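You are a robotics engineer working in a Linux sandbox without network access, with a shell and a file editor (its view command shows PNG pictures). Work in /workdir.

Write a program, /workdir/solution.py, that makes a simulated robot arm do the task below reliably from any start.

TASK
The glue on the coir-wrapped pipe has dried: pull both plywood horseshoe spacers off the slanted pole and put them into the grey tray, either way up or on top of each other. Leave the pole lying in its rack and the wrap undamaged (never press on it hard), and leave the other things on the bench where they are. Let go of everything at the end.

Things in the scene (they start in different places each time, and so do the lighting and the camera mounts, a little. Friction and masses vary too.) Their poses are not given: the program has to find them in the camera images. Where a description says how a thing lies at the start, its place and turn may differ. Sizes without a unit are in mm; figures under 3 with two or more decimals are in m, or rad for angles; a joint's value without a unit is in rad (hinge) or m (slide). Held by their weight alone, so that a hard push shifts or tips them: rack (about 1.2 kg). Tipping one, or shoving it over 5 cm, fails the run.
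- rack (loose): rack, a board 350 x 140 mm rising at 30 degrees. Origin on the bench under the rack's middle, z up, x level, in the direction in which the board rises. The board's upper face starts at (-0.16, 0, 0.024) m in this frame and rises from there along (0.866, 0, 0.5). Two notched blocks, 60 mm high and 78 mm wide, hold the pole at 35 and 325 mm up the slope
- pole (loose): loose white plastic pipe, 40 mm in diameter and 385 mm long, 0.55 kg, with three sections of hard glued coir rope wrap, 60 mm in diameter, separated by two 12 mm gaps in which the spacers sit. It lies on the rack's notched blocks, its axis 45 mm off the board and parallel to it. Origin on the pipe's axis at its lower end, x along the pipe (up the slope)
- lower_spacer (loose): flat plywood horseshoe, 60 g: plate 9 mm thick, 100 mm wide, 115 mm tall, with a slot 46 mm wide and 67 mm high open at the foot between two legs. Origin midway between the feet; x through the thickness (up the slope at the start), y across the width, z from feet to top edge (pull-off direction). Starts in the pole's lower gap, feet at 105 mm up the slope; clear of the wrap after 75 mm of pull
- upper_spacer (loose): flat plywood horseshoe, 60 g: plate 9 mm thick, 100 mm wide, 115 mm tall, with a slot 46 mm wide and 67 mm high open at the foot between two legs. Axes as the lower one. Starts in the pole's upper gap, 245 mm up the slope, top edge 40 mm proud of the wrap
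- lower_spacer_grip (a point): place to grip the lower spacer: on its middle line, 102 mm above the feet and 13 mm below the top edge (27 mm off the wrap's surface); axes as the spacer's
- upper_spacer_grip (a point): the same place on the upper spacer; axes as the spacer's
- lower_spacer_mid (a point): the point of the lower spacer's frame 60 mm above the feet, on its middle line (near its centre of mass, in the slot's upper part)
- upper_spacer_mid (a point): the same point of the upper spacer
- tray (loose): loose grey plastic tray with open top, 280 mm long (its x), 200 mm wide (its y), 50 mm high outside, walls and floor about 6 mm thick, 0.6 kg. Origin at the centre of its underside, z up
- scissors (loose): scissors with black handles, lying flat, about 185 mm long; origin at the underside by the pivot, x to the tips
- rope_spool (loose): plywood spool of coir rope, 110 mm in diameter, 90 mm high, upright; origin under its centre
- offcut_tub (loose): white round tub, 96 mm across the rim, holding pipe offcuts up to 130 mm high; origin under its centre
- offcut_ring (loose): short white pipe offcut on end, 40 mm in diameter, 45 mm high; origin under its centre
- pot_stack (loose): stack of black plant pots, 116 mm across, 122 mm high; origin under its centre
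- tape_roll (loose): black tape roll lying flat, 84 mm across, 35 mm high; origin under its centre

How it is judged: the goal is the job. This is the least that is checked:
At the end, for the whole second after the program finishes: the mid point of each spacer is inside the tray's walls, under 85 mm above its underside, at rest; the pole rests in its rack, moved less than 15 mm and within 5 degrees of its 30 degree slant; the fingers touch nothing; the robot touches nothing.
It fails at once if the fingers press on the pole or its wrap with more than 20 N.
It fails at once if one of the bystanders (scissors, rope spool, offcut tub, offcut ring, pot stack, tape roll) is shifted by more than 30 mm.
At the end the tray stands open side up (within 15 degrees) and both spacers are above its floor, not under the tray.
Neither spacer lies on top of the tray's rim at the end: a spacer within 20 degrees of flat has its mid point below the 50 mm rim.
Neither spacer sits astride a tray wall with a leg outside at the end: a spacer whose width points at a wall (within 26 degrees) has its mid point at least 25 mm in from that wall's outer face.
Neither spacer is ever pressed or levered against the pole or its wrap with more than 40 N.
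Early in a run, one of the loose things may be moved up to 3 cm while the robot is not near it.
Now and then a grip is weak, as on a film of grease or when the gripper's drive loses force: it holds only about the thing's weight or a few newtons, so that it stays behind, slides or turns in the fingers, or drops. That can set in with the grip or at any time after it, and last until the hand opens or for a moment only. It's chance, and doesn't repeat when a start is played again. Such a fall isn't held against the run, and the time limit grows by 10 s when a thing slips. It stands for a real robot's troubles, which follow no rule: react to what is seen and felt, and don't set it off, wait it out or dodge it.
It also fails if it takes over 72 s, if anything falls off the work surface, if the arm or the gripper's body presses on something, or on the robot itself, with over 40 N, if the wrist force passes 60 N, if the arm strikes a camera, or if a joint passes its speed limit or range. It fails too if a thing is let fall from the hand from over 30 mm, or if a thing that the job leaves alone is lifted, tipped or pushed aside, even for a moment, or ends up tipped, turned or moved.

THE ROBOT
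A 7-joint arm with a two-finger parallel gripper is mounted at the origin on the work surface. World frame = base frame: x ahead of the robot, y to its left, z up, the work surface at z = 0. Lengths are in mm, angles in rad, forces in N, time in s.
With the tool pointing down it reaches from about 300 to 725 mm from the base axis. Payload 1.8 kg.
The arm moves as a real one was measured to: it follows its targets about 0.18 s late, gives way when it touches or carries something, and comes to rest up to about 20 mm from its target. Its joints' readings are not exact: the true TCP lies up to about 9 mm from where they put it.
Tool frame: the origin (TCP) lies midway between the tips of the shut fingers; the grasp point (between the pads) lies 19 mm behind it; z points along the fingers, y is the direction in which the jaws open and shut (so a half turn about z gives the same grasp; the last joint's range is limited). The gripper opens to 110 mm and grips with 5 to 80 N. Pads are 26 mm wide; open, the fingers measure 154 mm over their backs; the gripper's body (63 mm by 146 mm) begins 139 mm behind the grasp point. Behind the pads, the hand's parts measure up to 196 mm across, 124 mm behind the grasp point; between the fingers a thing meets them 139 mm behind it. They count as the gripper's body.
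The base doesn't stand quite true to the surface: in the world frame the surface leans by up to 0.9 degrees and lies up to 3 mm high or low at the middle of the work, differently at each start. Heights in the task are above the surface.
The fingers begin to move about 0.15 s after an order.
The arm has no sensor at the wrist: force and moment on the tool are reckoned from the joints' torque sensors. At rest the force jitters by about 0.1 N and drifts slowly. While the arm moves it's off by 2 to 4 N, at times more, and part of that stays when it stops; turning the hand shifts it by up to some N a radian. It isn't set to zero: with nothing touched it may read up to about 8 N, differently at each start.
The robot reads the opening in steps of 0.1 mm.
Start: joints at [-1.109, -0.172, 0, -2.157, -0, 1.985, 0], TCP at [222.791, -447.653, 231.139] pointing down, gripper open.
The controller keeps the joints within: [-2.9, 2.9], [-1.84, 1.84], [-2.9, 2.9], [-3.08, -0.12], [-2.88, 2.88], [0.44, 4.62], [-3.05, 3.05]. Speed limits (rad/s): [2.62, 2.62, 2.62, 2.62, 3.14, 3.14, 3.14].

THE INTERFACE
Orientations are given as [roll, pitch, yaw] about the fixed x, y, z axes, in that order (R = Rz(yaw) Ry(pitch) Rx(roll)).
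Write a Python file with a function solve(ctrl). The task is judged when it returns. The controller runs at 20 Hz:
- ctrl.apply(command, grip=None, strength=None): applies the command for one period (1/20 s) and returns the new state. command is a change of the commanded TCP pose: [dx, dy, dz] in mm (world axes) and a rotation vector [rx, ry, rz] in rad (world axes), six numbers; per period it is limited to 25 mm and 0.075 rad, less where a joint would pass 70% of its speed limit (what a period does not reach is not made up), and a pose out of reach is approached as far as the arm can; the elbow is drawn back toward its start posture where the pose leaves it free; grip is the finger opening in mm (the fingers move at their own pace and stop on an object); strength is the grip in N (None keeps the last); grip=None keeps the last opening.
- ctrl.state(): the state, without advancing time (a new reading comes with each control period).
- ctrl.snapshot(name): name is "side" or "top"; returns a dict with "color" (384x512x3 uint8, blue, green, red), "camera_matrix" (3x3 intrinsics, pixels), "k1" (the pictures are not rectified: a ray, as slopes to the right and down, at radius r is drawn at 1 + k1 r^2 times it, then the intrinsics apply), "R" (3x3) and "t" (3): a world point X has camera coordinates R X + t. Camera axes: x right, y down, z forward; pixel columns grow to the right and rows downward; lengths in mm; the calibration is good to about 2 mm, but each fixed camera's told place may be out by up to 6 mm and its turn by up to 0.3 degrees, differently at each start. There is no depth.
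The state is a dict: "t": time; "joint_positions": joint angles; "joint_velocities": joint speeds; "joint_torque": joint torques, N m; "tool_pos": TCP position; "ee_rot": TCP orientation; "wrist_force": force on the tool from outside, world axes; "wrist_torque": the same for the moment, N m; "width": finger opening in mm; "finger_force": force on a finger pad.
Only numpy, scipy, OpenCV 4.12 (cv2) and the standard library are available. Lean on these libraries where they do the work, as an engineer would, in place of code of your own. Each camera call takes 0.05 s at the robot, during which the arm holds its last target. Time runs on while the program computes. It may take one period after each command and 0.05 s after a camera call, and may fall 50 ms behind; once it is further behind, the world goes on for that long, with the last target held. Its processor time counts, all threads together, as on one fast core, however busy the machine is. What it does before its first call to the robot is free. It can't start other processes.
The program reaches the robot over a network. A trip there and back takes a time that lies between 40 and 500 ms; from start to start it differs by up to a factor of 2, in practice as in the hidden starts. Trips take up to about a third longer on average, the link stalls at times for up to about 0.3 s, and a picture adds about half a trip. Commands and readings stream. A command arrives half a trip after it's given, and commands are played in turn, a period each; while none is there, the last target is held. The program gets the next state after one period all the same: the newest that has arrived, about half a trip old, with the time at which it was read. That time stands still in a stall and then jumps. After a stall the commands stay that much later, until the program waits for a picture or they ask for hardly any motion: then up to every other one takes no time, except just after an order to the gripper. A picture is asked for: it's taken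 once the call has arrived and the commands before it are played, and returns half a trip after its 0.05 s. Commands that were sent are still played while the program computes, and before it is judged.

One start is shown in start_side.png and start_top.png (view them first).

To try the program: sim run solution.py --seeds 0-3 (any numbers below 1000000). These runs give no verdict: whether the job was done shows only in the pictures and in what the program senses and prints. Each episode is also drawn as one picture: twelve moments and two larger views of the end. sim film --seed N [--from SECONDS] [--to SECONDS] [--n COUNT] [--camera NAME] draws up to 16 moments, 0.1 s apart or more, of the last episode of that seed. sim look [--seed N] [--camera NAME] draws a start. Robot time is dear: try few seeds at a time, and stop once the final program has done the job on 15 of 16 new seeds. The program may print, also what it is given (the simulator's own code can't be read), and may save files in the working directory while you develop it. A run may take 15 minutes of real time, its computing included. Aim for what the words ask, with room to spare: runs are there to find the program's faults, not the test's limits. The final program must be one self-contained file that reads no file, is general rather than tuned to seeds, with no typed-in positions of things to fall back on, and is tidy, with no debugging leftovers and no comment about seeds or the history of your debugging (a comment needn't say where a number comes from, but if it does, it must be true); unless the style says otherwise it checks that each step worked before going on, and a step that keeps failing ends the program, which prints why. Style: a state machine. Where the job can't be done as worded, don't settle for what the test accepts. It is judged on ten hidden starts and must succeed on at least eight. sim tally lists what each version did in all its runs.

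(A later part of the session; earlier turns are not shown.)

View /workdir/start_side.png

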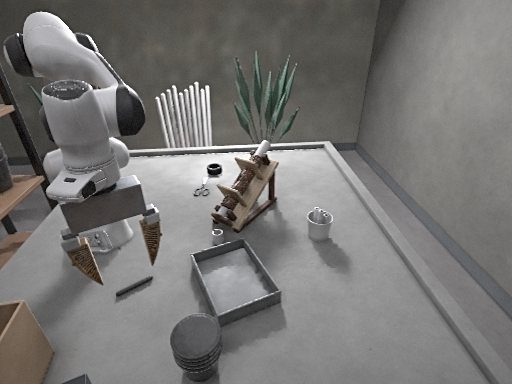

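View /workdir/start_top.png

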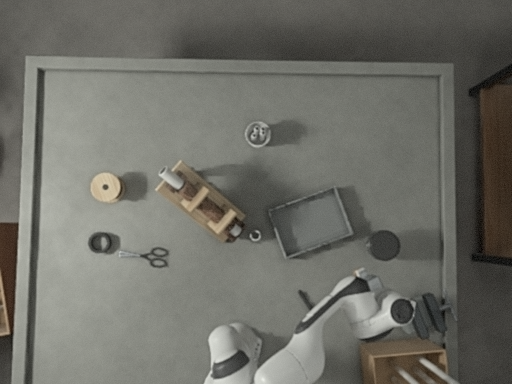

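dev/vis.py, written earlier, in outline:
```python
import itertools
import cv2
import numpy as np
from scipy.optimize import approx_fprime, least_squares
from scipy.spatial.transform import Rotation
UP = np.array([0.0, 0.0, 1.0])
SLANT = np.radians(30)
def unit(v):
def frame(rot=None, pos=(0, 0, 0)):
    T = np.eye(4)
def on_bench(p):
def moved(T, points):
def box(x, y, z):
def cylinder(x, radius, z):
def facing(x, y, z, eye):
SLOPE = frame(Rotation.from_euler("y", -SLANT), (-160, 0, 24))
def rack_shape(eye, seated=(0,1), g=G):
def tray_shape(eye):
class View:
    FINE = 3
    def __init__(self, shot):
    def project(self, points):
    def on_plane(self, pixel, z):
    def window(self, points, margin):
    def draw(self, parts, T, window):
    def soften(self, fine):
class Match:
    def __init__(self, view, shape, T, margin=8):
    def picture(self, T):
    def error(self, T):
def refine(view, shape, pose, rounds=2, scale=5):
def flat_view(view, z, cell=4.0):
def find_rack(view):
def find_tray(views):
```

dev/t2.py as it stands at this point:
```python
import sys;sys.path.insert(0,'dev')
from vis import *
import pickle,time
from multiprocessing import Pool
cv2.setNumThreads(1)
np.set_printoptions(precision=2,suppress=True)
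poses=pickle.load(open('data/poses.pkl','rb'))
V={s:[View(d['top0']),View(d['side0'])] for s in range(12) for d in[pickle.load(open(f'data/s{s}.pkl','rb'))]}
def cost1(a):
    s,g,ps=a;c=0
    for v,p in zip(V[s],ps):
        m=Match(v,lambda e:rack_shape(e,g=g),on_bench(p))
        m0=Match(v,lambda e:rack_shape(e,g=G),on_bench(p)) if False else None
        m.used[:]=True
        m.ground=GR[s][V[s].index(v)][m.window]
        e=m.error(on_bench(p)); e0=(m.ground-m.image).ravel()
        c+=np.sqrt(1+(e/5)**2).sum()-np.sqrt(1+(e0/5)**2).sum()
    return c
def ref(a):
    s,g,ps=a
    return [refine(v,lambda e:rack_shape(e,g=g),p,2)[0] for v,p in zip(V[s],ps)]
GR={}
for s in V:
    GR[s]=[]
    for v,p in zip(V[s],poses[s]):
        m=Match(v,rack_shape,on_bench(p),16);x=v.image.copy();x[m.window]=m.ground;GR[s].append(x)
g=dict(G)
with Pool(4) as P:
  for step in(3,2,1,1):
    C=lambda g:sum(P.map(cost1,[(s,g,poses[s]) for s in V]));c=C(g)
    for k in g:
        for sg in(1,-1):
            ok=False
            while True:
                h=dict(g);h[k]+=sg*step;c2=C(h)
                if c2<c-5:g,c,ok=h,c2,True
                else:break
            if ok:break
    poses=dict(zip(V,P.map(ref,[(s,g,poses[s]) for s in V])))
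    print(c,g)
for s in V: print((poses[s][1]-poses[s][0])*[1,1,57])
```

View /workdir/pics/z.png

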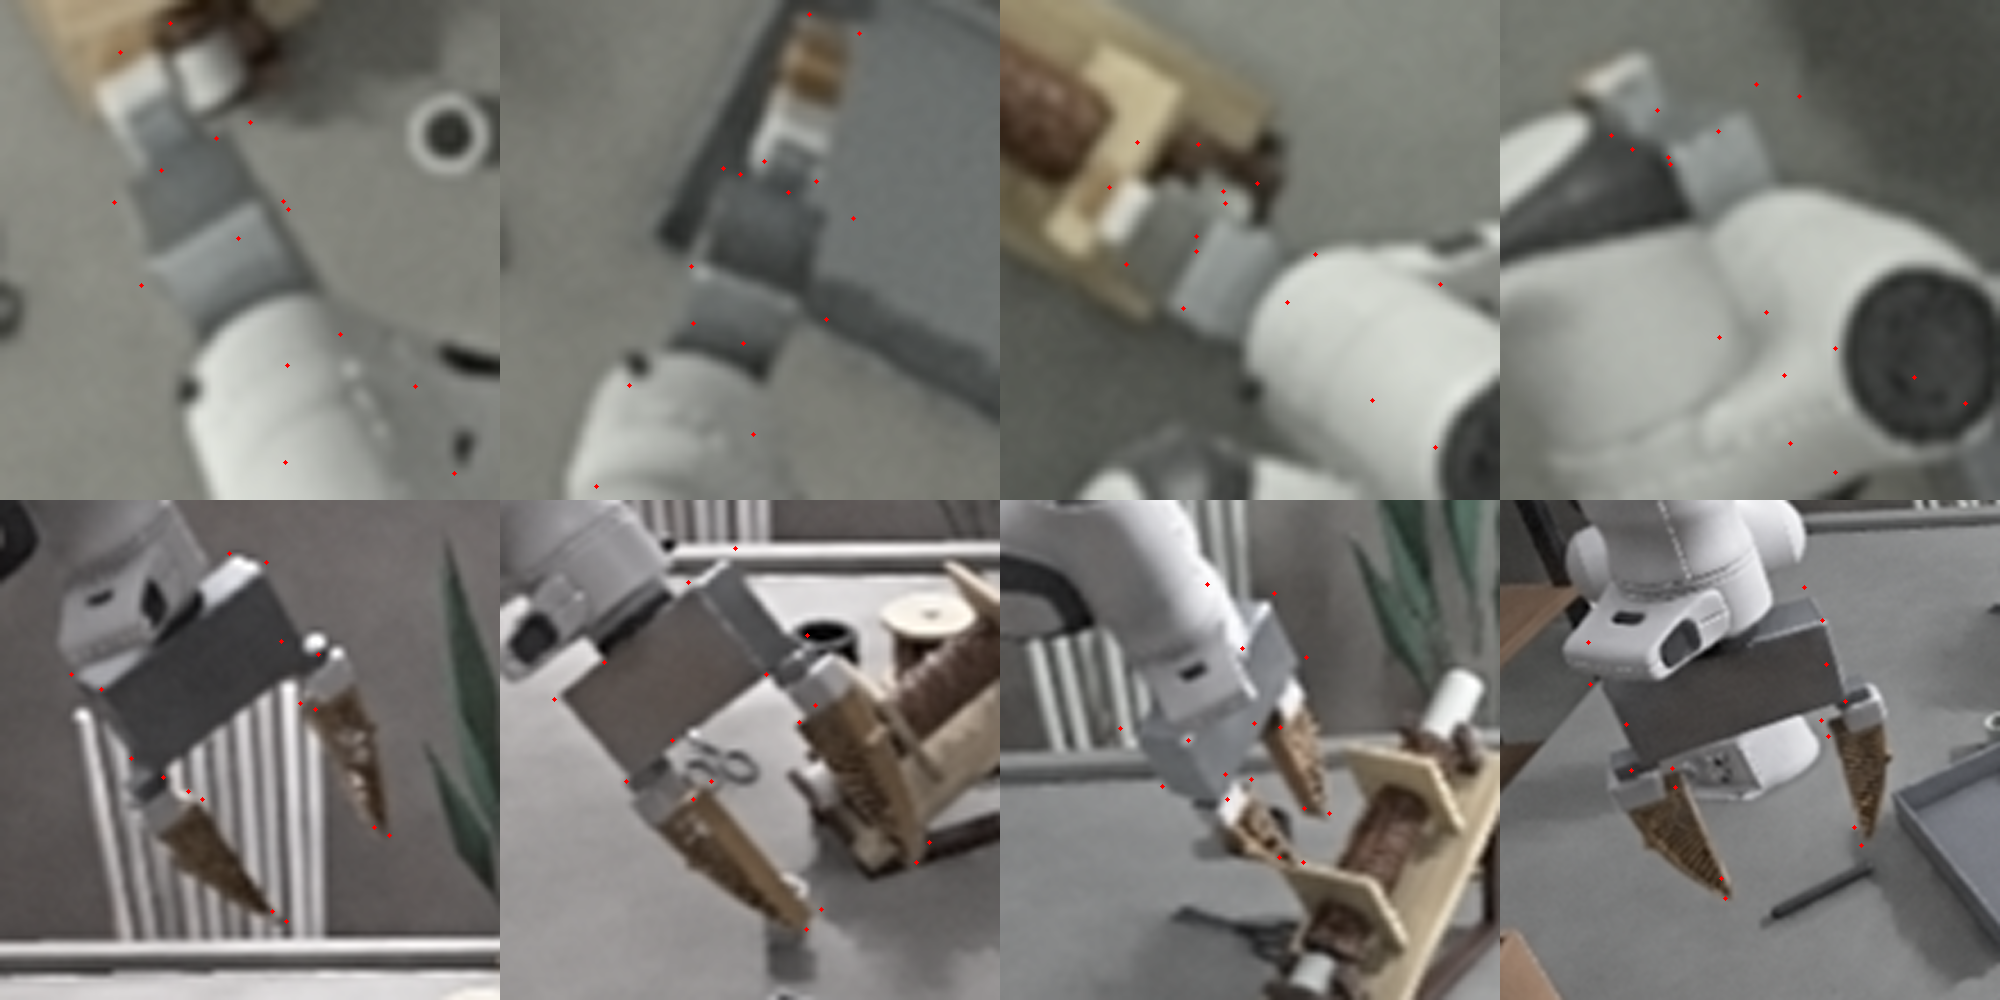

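```bash
cd /workdir; cat > dev/h2.py <<'E'
import sys;sys.path.insert(0,'dev')
from vis import *
import pickle,time
cv2.setNumThreads(1);np.set_printoptions(precision=2,suppress=True)
H=dict(bz=230,fz=118,f0=0,f1=40,fx=13,ft=2,mz=142,m0=5,m1=42,mx=15,wr=44,wz=240,cz=158,c0=15,c1=40,cx=12,hx=95,hy=25,hz0=245,hz1=275,bx=31.5,by=73,b0=158)
def hand_shape(eye,w,g=H):
    def faces(name,*sp): return [(f"{name}{a}",f) for a,f in facing(*sp,eye)]
    parts=[]
    for s in sorted((-1,1),key=lambda s:s*eye[1]):
        y=lambda a,b:sorted((s*(w/2+a),s*(w/2+b)))
        parts.append(("finger",np.vstack([box((-g['fx'],g['fx']),y(0,g['ft']),(0,)),box((-g['fx'],g['fx']),y(g['f0'],g['f1']),(-g['fz'],))])))
        parts+=faces("mount",(-g['mx'],g['mx']),y(g['m0'],g['m1']),(-g['mz'],-g['fz']))
        parts+=[("slide",box((-g['cx'],g['cx']),y(g['c0'],g['c1']),(-158,-g['mz'])))]
    parts+=faces("body",(-g['bx'],g['bx']),(-g['by'],g['by']),(-g['bz'],-g['b0']))
    parts.append(("wrist",cylinder((-g['wz'],-400),g['wr'],0)[:,::-1]))
    d=np.array([1,1,0])/2**.5
    parts.append(("handle",moved(on_bench((0,0,HA)),box((30,g['hx']),(-g['hy'],g['hy']),(-g['hz0'],-g['hz1'])))))
    return parts
HA=0
def fit(v,bg,T,w,g,rng=7,c=(0,0)):
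    parts=hand_shape(moved(np.linalg.inv(T),v.eye),w,g)
    win=v.window(moved(T,box((-45,45),(-90,90),(0,-290))),0)
    idx=v.draw(parts,T,win);cover=np.dstack([v.soften(np.float32(idx==i)) for i in range(len({n for n,_ in parts})+1)])
    r,cc=np.nonzero(cover[...,0]<.95);A=cover[r,cc];r=r+win[0].start;cc=cc+win[1].start
    P=np.linalg.solve(A[:,1:].T@A[:,1:]+.1*np.eye(A.shape[1]-1),A[:,1:].T)
    rho=lambda e:np.sqrt(25+(e*e).sum(1)).sum()
    def cost(d,pic=False):
        m=np.float32(np.c_[cc+d[0],r+d[1]])[None]
        I,B=[cv2.remap(x,m,None,cv2.INTER_LINEAR)[0] for x in(v.image,bg.image)]
        b=I-A[:,:1]*B;e=b-A[:,1:]@(P@b)
        if pic:
            o=bg.image.copy();o[r+int(round(d[1])),cc+int(round(d[0]))]=I-e;return show(o[win]),show(v.image[win])
        return (rho(e)-rho(I-B))
    if rng:
        c=min(itertools.product(range(-rng,rng+1),repeat=2),key=cost)
    c=min((np.array(c)+d for d in itertools.product((-.5,-.25,0,.25,.5),repeat=2)),key=cost)
    return c,cost(c),cost
_,a=pickle.load(open('data/mv.pkl','rb'));_,b,_=pickle.load(open('data/ex1.pkl','rb'));d=pickle.load(open('data/s0.pkl','rb'))
D=[]
for k in(0,1):
  for p,bg in [(x,(d['top0'],d['side0'])) for x in a]+[(x,b[0]) for x in (b[1],b[2])]:
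    s=p[2];D.append((View(p[k]),View(bg[k]),frame(Rotation.from_euler('xyz',s['ee_rot']),s['tool_pos']),s['width']))
if __name__=='__main__':
  best=[]
  for HA in np.arange(8)*np.pi/4:
    best.append(sum(fit(*x,H,0)[1] for x in D[6:]))
  HA=np.argmin(best)*np.pi/4;print(best,HA)
  g=dict(H)
  for step in(4,2,2,1):
    t=time.time();cs=[fit(*x,g)[0] for x in D];print(np.array(cs).T,(time.time()-t)/12)
    C=lambda g:sum(fit(*x,g,0,c)[1] for x,c in zip(D,cs));c=C(g)
    for k in g:
        if k in('bx','by','b0','cz'):continue
        for sg in(1,-1):
            ok=False
            while True:
                h=dict(g);h[k]+=sg*step;c2=C(h)
                if c2<c-10:g,c,ok=h,c2,True
                else:break
            if ok:break
    print(c,g)
  ims=[np.vstack([cv2.resize(i,(330,330),interpolation=cv2.INTER_CUBIC) for i in f[2](f[0],True)]) for x in D for f in[fit(*x,g)]]
  cv2.imwrite('pics/z.png',np.vstack([np.hstack(ims[:6]),np.hstack(ims[6:])]))
E
time OMP_NUM_THREADS=1 python3 dev/h2.py
```

View /workdir/pics/z.png

```text
[np.float64(-285517.962588632), np.float64(-285723.2163718207), np.float64(-283143.25629683957), np.float64(-275412.34254458937), np.float64(-284181.115632624), np.float64(-279547.63509424747), np.float64(-277864.6243324897), np.float64(-274630.07183946087)] 0.7853981633974483
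[[-2.   -3.   -2.5  -2.25 -7.5  -5.   -1.   -1.   -1.5  -1.25  0.   -1.  ]
 [-1.    0.    0.    1.    4.5   2.25  0.    0.75  1.    1.    1.25  1.  ]] 0.05266225337982178
-365456.60236224363 {'bz': 230, 'fz': 118, 'f0': 0, 'f1': 44, 'fx': 13, 'ft': 6, 'mz': 142, 'm0': 13, 'm1': 42, 'mx': 15, 'wr': 36, 'wz': 232, 'cz': 158, 'c0': 11, 'c1': 32, 'cx': 12, 'hx': 79, 'hy': 33, 'hz0': 253, 'hz1': 275, 'bx': 31.5, 'by': 73, 'b0': 158}
[[-5.   -4.   -3.75 -3.5  -7.5  -6.   -1.   -1.   -1.25 -1.25 -1.   -1.  ]
 [-1.    1.   -2.    0.    2.    2.    0.25  0.75  1.    1.    1.    1.  ]] 0.045138140519460045
-372210.8179567065 {'bz': 228, 'fz': 116, 'f0': 2, 'f1': 44, 'fx': 13, 'ft': 8, 'mz': 140, 'm0': 13, 'm1': 42, 'mx': 15, 'wr': 32, 'wz': 232, 'cz': 158, 'c0': 11, 'c1': 32, 'cx': 14, 'hx': 71, 'hy': 33, 'hz0': 253, 'hz1': 275, 'bx': 31.5, 'by': 73, 'b0': 158}
[[-7.5  -5.   -4.75 -4.   -7.5  -7.5  -1.   -2.   -1.5  -1.5  -1.   -1.  ]
 [-5.    0.   -2.   -1.    2.    2.   -0.25  0.    1.    1.    1.    1.  ]] 0.04466440280278524
-374230.96556564723 {'bz': 228, 'fz': 116, 'f0': 2, 'f1': 42, 'fx': 13, 'ft': 8, 'mz': 138, 'm0': 13, 'm1': 42, 'mx': 15, 'wr': 30, 'wz': 232, 'cz': 158, 'c0': 11, 'c1': 32, 'cx': 14, 'hx': 71, 'hy': 31, 'hz0': 253, 'hz1': 275, 'bx': 31.5, 'by': 73, 'b0': 158}
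[[-7.   -7.5  -5.25 -5.   -7.5  -7.5  -1.   -2.   -1.5  -1.5  -1.   -1.  ]
 [-4.   -5.   -3.   -2.    2.    1.75 -0.25  0.    1.    1.    1.    1.  ]] 0.04812083641688029
-375812.3432493742 {'bz': 228, 'fz': 116, 'f0': 2, 'f1': 43, 'fx': 13, 'ft': 8, 'mz': 138, 'm0': 13, 'm1': 42, 'mx': 16, 'wr': 28, 'wz': 231, 'cz': 158, 'c0': 11, 'c1': 32, 'cx': 14, 'hx': 72, 'hy': 27, 'hz0': 252, 'hz1': 276, 'bx': 31.5, 'by': 73, 'b0': 158}

real	0m18.558s
user	0m18.463s
sys	0m0.080s
```

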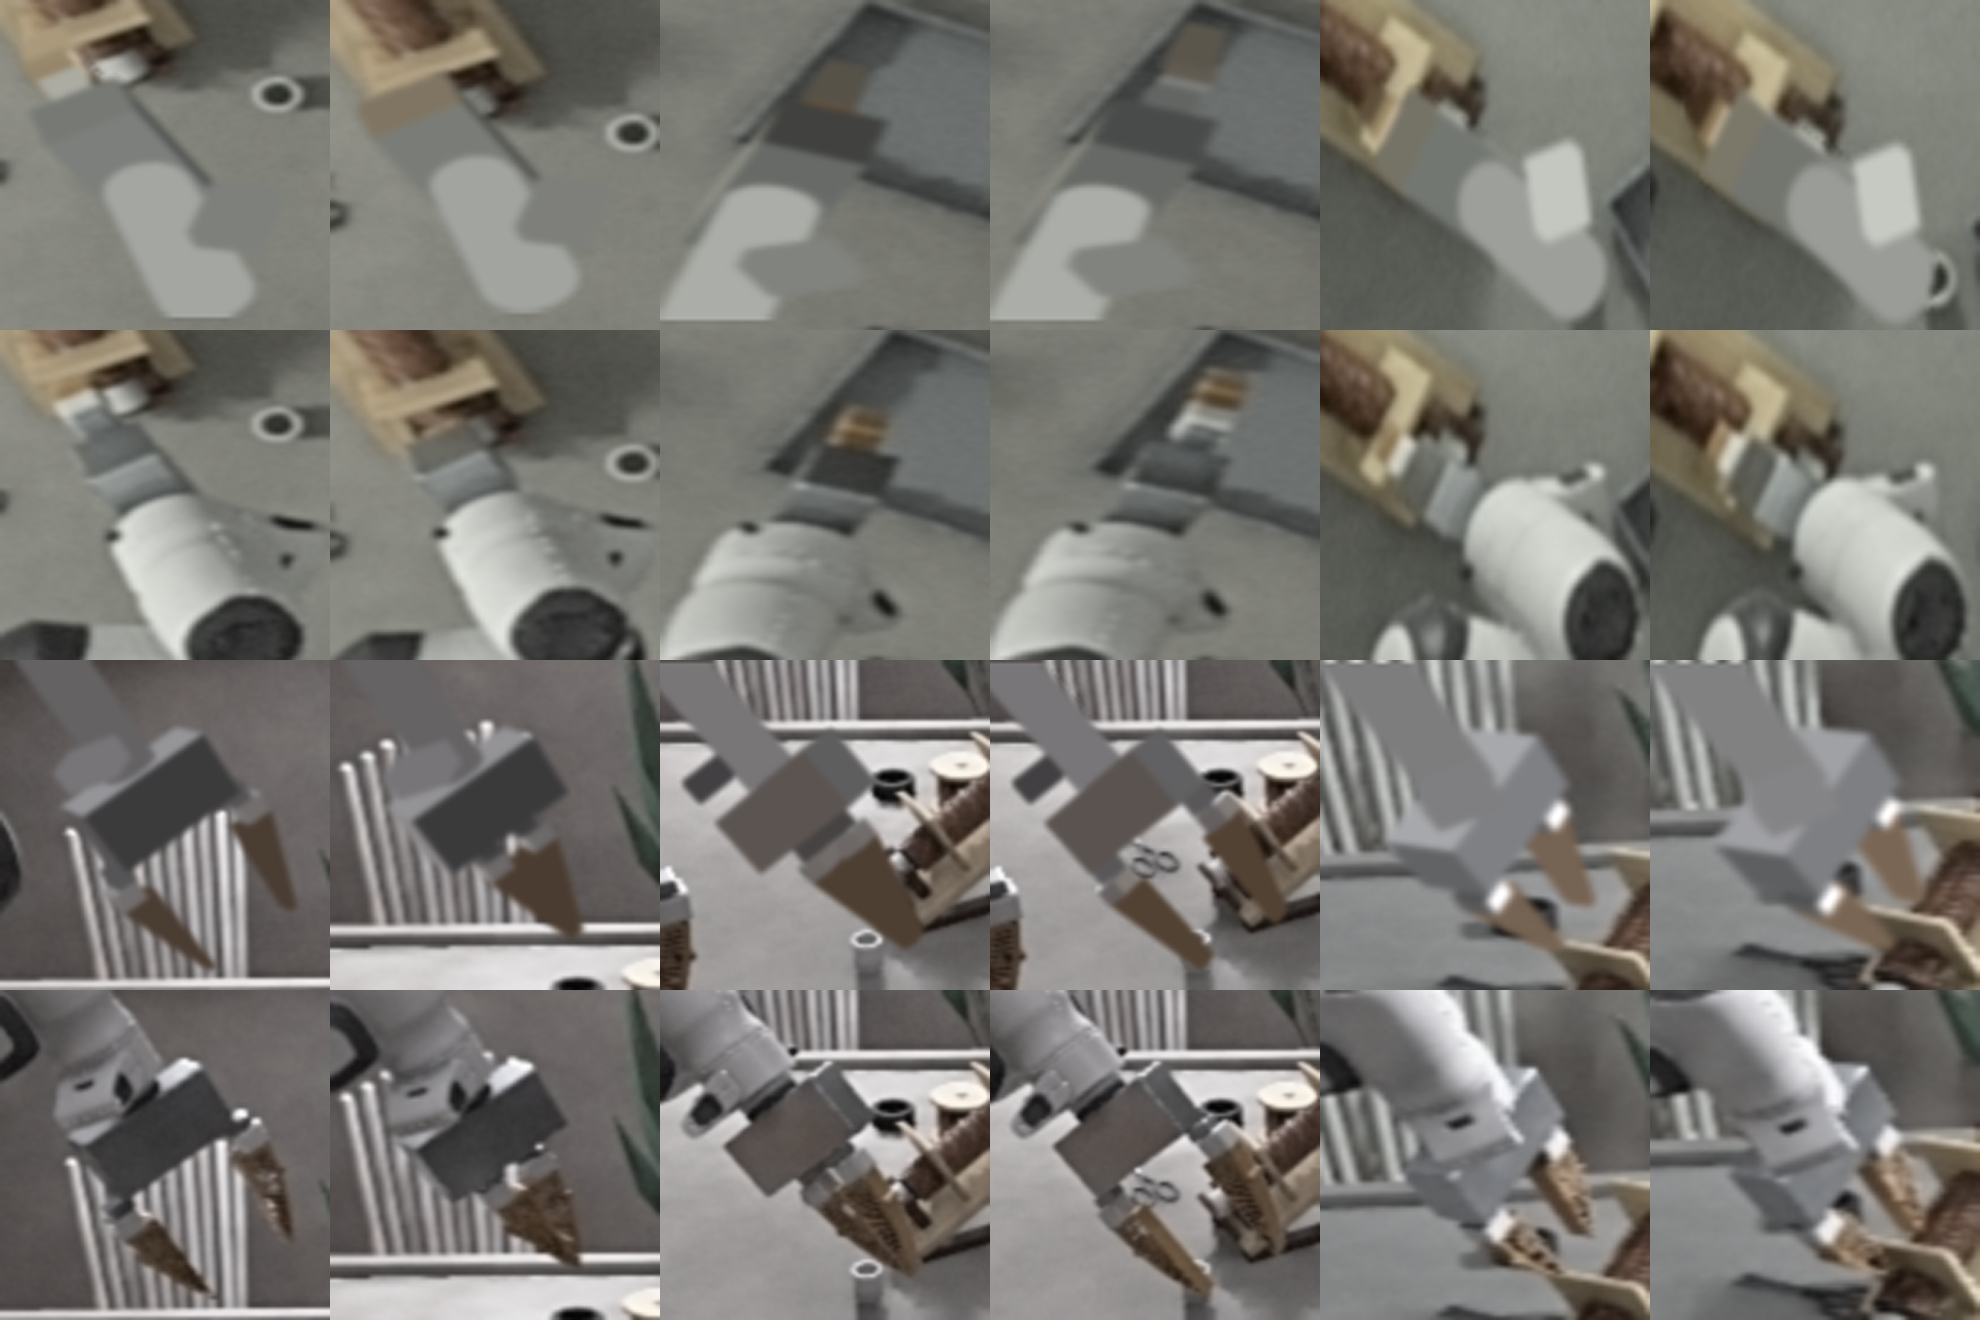

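```bash
cd /workdir; python3 - <<'E'
s=open('dev/h2.py').read()
s=s.replace("""    parts.append(("wrist",cylinder((-g['wz'],-400),g['wr'],0)[:,::-1]))\n""","")
s=s.replace("    return parts\n","""    hd=parts.pop()
    parts+=[("flange",cylinder((-g['bz'],-g['wz']),g['fr'],0)[:,::-1]),hd,("wrist",cylinder((-g['wz2'],-g['wt']),g['wr'],0)[:,::-1])]
    if eye[2]<-g['kz']: parts.append(("cap",cylinder((-g['kz'],),g['kr'],0)[:,::-1]))
    return parts
""")
s=s.replace("wz=240","wz=245,wz2=270,wt=380,kz=392,kr=32,fr=32").replace("bz=230,fz=118,f0=0,f1=40,fx=13,ft=2,mz=142,m0=5","bz=228,fz=116,f0=2,f1=42,fx=13,ft=6,mz=139,m0=12").replace("c0=15,c1=40,cx=12","c0=11,c1=32,cx=14")
s=s.replace("win=v.window(moved(T,box((-45,45),(-90,90),(0,-290))),0)","win=v.window(moved(T,box((-60,80),(-90,90),(0,-410))),0)")
s=s.replace("for HA in np.arange(8)*np.pi/4","for HA in [np.pi/4]").replace("HA=np.argmin(best)*np.pi/4;","")
s=s.replace("('bx','by','b0','cz')","('bx','by','b0','cz','wr')").replace("in(4,2,2,1)","in(3,2,1,1)")
open('dev/h2.py','w').write(s)
E
time OMP_NUM_THREADS=1 python3 dev/h2.py
```

View /workdir/pics/z.png

```text
[np.float64(-314099.97746405256)] 0.7853981633974483
[[ 0.    0.   -2.5  -2.5   0.75  0.   -1.   -1.   -1.5  -1.25 -1.   -1.  ]
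 [ 5.    3.    3.    3.    4.    4.   -0.25 -0.25  0.    1.    0.75  0.  ]] 0.059142629305521645
-459817.47856287146 {'bz': 225, 'fz': 113, 'f0': 2, 'f1': 45, 'fx': 13, 'ft': 9, 'mz': 139, 'm0': 12, 'm1': 42, 'mx': 15, 'wr': 44, 'wz': 260, 'wz2': 243, 'wt': 377, 'kz': 401, 'kr': 35, 'fr': 32, 'cz': 158, 'c0': 11, 'c1': 32, 'cx': 14, 'hx': 71, 'hy': 25, 'hz0': 251, 'hz1': 275, 'bx': 31.5, 'by': 73, 'b0': 158}
[[ 0.    0.   -2.5  -2.25 -0.75 -1.   -1.   -2.   -1.75 -1.75 -1.   -1.  ]
 [ 2.    1.    2.75  2.75  3.    3.   -0.75 -0.5   0.    0.    0.    0.  ]] 0.0611151655515035
-486686.9715315846 {'bz': 223, 'fz': 113, 'f0': 2, 'f1': 43, 'fx': 13, 'ft': 11, 'mz': 137, 'm0': 14, 'm1': 44, 'mx': 15, 'wr': 44, 'wz': 260, 'wz2': 243, 'wt': 415, 'kz': 411, 'kr': 37, 'fr': 30, 'cz': 158, 'c0': 11, 'c1': 32, 'cx': 14, 'hx': 71, 'hy': 27, 'hz0': 249, 'hz1': 273, 'bx': 31.5, 'by': 73, 'b0': 158}
[[-1.    0.   -2.   -1.75 -1.25 -2.   -1.   -2.   -2.   -2.   -1.   -1.  ]
 [ 0.    0.    1.    1.75  2.5   3.   -0.75 -0.5   0.    0.    0.25  0.25]] 0.06119352579116821
-491460.749249433 {'bz': 224, 'fz': 114, 'f0': 2, 'f1': 43, 'fx': 13, 'ft': 10, 'mz': 137, 'm0': 13, 'm1': 42, 'mx': 15, 'wr': 44, 'wz': 262, 'wz2': 243, 'wt': 415, 'kz': 415, 'kr': 36, 'fr': 31, 'cz': 158, 'c0': 11, 'c1': 32, 'cx': 14, 'hx': 71, 'hy': 32, 'hz0': 250, 'hz1': 272, 'bx': 31.5, 'by': 73, 'b0': 158}
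[[-1.   -1.   -1.75 -1.25 -2.   -2.   -1.   -2.   -2.   -2.   -1.   -1.  ]
 [-0.5   0.    0.    1.    2.    2.5  -0.75 -0.5   0.    0.    0.5   1.  ]] 0.06134289503097534
-492205.0967306291 {'bz': 224, 'fz': 114, 'f0': 2, 'f1': 43, 'fx': 13, 'ft': 10, 'mz': 137, 'm0': 14, 'm1': 42, 'mx': 15, 'wr': 44, 'wz': 263, 'wz2': 243, 'wt': 416, 'kz': 417, 'kr': 36, 'fr': 31, 'cz': 158, 'c0': 11, 'c1': 32, 'cx': 14, 'hx': 71, 'hy': 33, 'hz0': 250, 'hz1': 272, 'bx': 31.5, 'by': 73, 'b0': 158}

real	0m31.640s
user	0m31.434s
sys	0m0.076s
```

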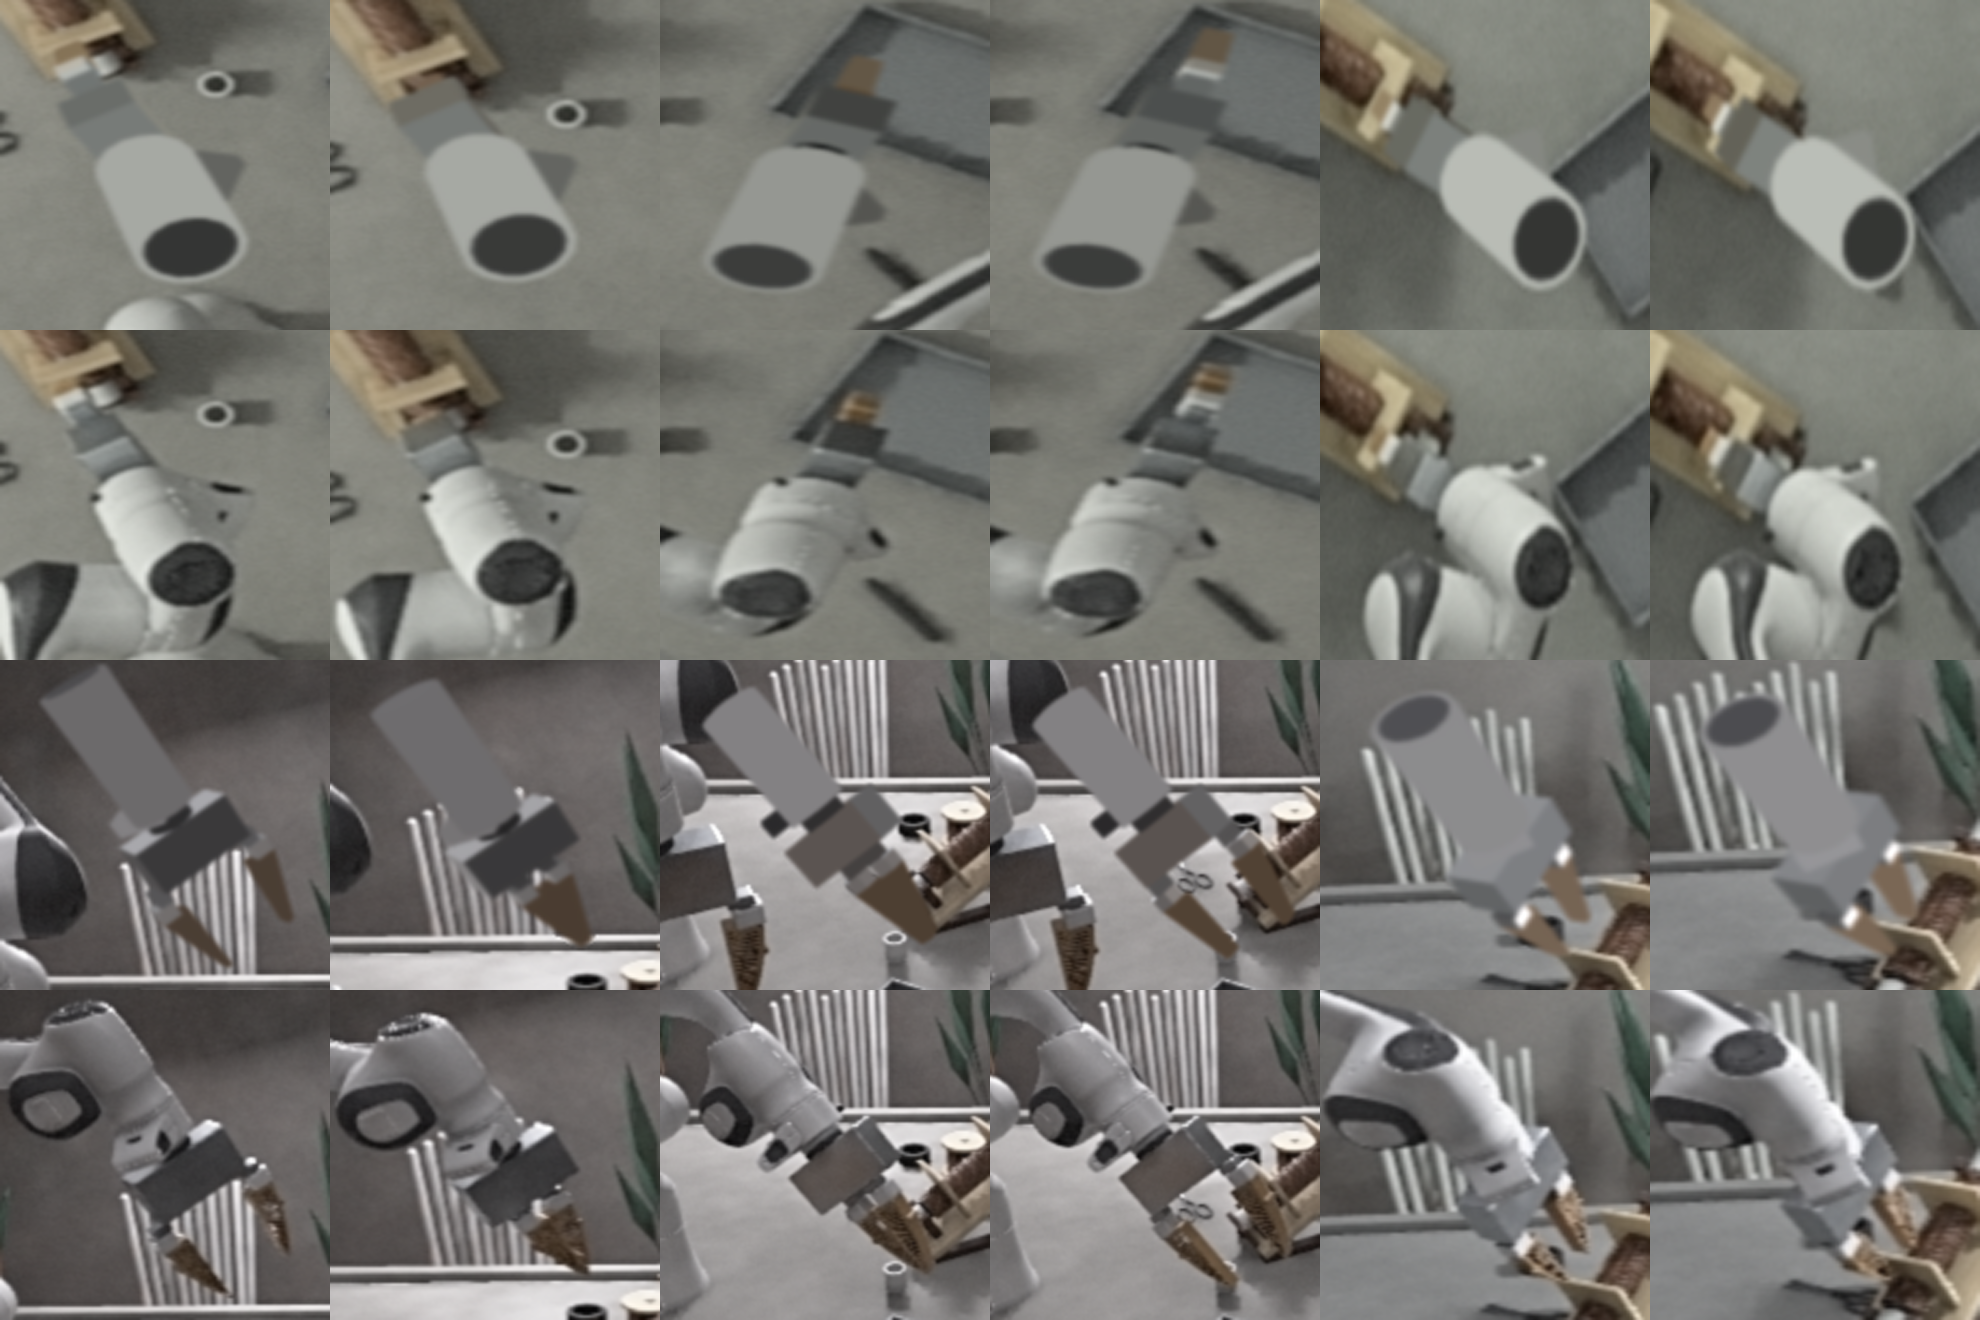

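```bash
cd /workdir; cat > dev/h3.py <<'E'
import sys;sys.path.insert(0,'dev')
from vis import *
from h2 import D
from multiprocessing import Pool
np.set_printoptions(precision=2,suppress=True,linewidth=200)
H=dict(bz=226,fz=115,f0=2,f1=42,fx=13,ft=4,mz=138,m0=12,m1=42,mx=15,wr=44,wz=245,c0=11,c1=32,cx=14,hx=90,hy=25,hz0=250,hz1=275,bx=28,by=73,b0=158,fr=31)
def hand_shape(eye,w,g=H):
    def faces(name,*sp): return [(f"{name}{a}",f) for a,f in facing(*sp,eye)]
    parts=[]
    for s in sorted((-1,1),key=lambda s:s*eye[1]):
        y=lambda a,b:sorted((s*(w/2+a),s*(w/2+b)))
        parts.append(("finger",np.vstack([box((-g['fx'],g['fx']),y(0,g['ft']),(0,)),box((-g['fx'],g['fx']),y(g['f0'],g['f1']),(-g['fz'],))])))
        parts+=faces("mount",(-g['mx'],g['mx']),y(g['m0'],g['m1']),(-g['mz'],-g['fz']))
        parts+=[("slide",box((-g['cx'],g['cx']),y(g['c0'],g['c1']),(-158,-g['mz'])))]
    parts+=faces("body",(-g['bx'],g['bx']),(-g['by'],g['by']),(-g['bz'],-g['b0']))
    parts+=[("flange",cylinder((-g['bz'],-g['wz']),g['fr'],0)[:,::-1]),("handle",moved(on_bench((0,0,np.pi/4)),box((30,g['hx']),(-g['hy'],g['hy']),(-g['hz0'],-g['hz1'])))),("wrist",cylinder((-g['wz'],-290),g['wr'],0)[:,::-1])]
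    return parts
def setup(v,bg,T,w):
    win=v.window(moved(T,box((-40,40),(-100,100),(0,-250))),7)
    return win
def cost_fn(v,bg,T,w,g,c0):
    win=setup(v,bg,T,w);I=v.image[win];B=bg.image[win]
    parts=hand_shape(moved(np.linalg.inv(T),v.eye),w,g);n=len({n for n,_ in parts})+1
    def cost(d,pic=False):
        K=v.K;v.K=K.copy();v.K[:2,2]+=d;idx=v.draw(parts,T,win);v.K=K
        A=np.dstack([v.soften(np.float32(idx==i)) for i in range(n)]);m=A[...,0]<.98
        a=A[m];b=I[m]-a[:,:1]*B[m]
        e=b-a[:,1:]@np.linalg.solve(a[:,1:].T@a[:,1:]+.1*np.eye(n-1),a[:,1:].T@b)
        if pic:
            o=B.copy();o[m]=I[m]-e;return show(o),show(I)
        rho=lambda e:np.log1p((e*e).sum(1)/36).sum()
        return rho(e)-rho((I-B)[m])
    return cost
def loc(a):
    i,g,c=a;f=cost_fn(*D[i],g,c)
    if c is None: c=min(itertools.product(range(-6,7),repeat=2),key=f)
    for st in(.6,.3): c=min((np.array(c)+d for d in itertools.product((-st,0,st),repeat=2)),key=f)
    return c
def ev(a):
    i,g,c=a;return cost_fn(*D[i],g,c)(c)
if __name__=='__main__':
 with Pool(4) as P:
  g=dict(H);N=range(len(D));cs=[None]*len(D)
  for step in(3,2,1,1):
    cs=P.map(loc,[(i,g,cs[i]) for i in N]);print(np.array(cs).T)
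    C=lambda g:sum(P.map(ev,[(i,g,cs[i]) for i in N]));c=C(g)
    for k in g:
        if k in('b0','wr','hx','hy','hz1'):continue
        for sg in(1,-1):
            ok=False
            while True:
                h=dict(g);h[k]+=sg*step;c2=C(h)
                if c2<c-5:g,c,ok=h,c2,True
                else:break
            if ok:break
    print(c,g)
  ims=[np.vstack([cv2.resize(i,(330,330),interpolation=cv2.INTER_CUBIC) for i in cost_fn(*x,g,c)(c,True)]) for x,c in zip(D,cs)]
  cv2.imwrite('pics/z.png',np.vstack([np.hstack(ims[:6]),np.hstack(ims[6:])]))
E
time OMP_NUM_THREADS=1 python3 dev/h3.py
```

View /workdir/pics/z.png

```text
[[-2.7 -3.  -2.  -2.3 -2.  -2.3 -0.7 -1.3 -1.7 -1.7 -0.6 -0.7]
 [ 0.3  0.3 -0.4 -0.3  1.4  2.   0.   0.   0.7  0.7  0.7  0.7]]
-40983.13337920925 {'bz': 226, 'fz': 115, 'f0': 2, 'f1': 45, 'fx': 13, 'ft': 7, 'mz': 138, 'm0': 15, 'm1': 42, 'mx': 15, 'wr': 44, 'wz': 248, 'c0': 11, 'c1': 32, 'cx': 14, 'hx': 90, 'hy': 25, 'hz0': 250, 'hz1': 275, 'bx': 25, 'by': 70, 'b0': 158, 'fr': 31}
[[-2.1 -2.7 -1.7 -1.7 -2.3 -2.9 -0.7 -1.  -1.4 -1.7 -0.3 -0.7]
 [-0.3  0.  -1.  -0.3  1.4  2.   0.   0.3  0.1  0.4  0.7  0.7]]
-41298.36224101012 {'bz': 226, 'fz': 117, 'f0': 2, 'f1': 45, 'fx': 13, 'ft': 7, 'mz': 140, 'm0': 13, 'm1': 42, 'mx': 15, 'wr': 44, 'wz': 248, 'c0': 11, 'c1': 30, 'cx': 14, 'hx': 90, 'hy': 25, 'hz0': 250, 'hz1': 275, 'bx': 25, 'by': 70, 'b0': 158, 'fr': 31}
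[[-2.4 -2.7 -1.7 -1.7 -2.6 -2.9 -0.7 -1.  -1.4 -1.4 -0.3 -0.4]
 [-0.3  0.  -1.  -0.6  1.7  1.7  0.   0.3  0.4  0.7  1.   1. ]]
-41393.73469339828 {'bz': 226, 'fz': 117, 'f0': 2, 'f1': 45, 'fx': 13, 'ft': 7, 'mz': 140, 'm0': 13, 'm1': 42, 'mx': 14, 'wr': 44, 'wz': 248, 'c0': 11, 'c1': 30, 'cx': 14, 'hx': 90, 'hy': 25, 'hz0': 250, 'hz1': 275, 'bx': 25, 'by': 70, 'b0': 158, 'fr': 31}
[[-2.1 -2.7 -1.7 -1.4 -2.6 -2.9 -0.7 -1.  -1.4 -1.4 -0.3 -0.4]
 [-0.3  0.  -1.  -0.6  1.7  1.7  0.   0.3  0.4  0.7  1.   1. ]]
-41397.27458038379 {'bz': 226, 'fz': 117, 'f0': 2, 'f1': 45, 'fx': 13, 'ft': 7, 'mz': 140, 'm0': 13, 'm1': 42, 'mx': 14, 'wr': 44, 'wz': 248, 'c0': 11, 'c1': 30, 'cx': 14, 'hx': 90, 'hy': 25, 'hz0': 250, 'hz1': 275, 'bx': 25, 'by': 70, 'b0': 158, 'fr': 31}

real	0m3.254s
user	0m8.692s
sys	0m0.354s
```

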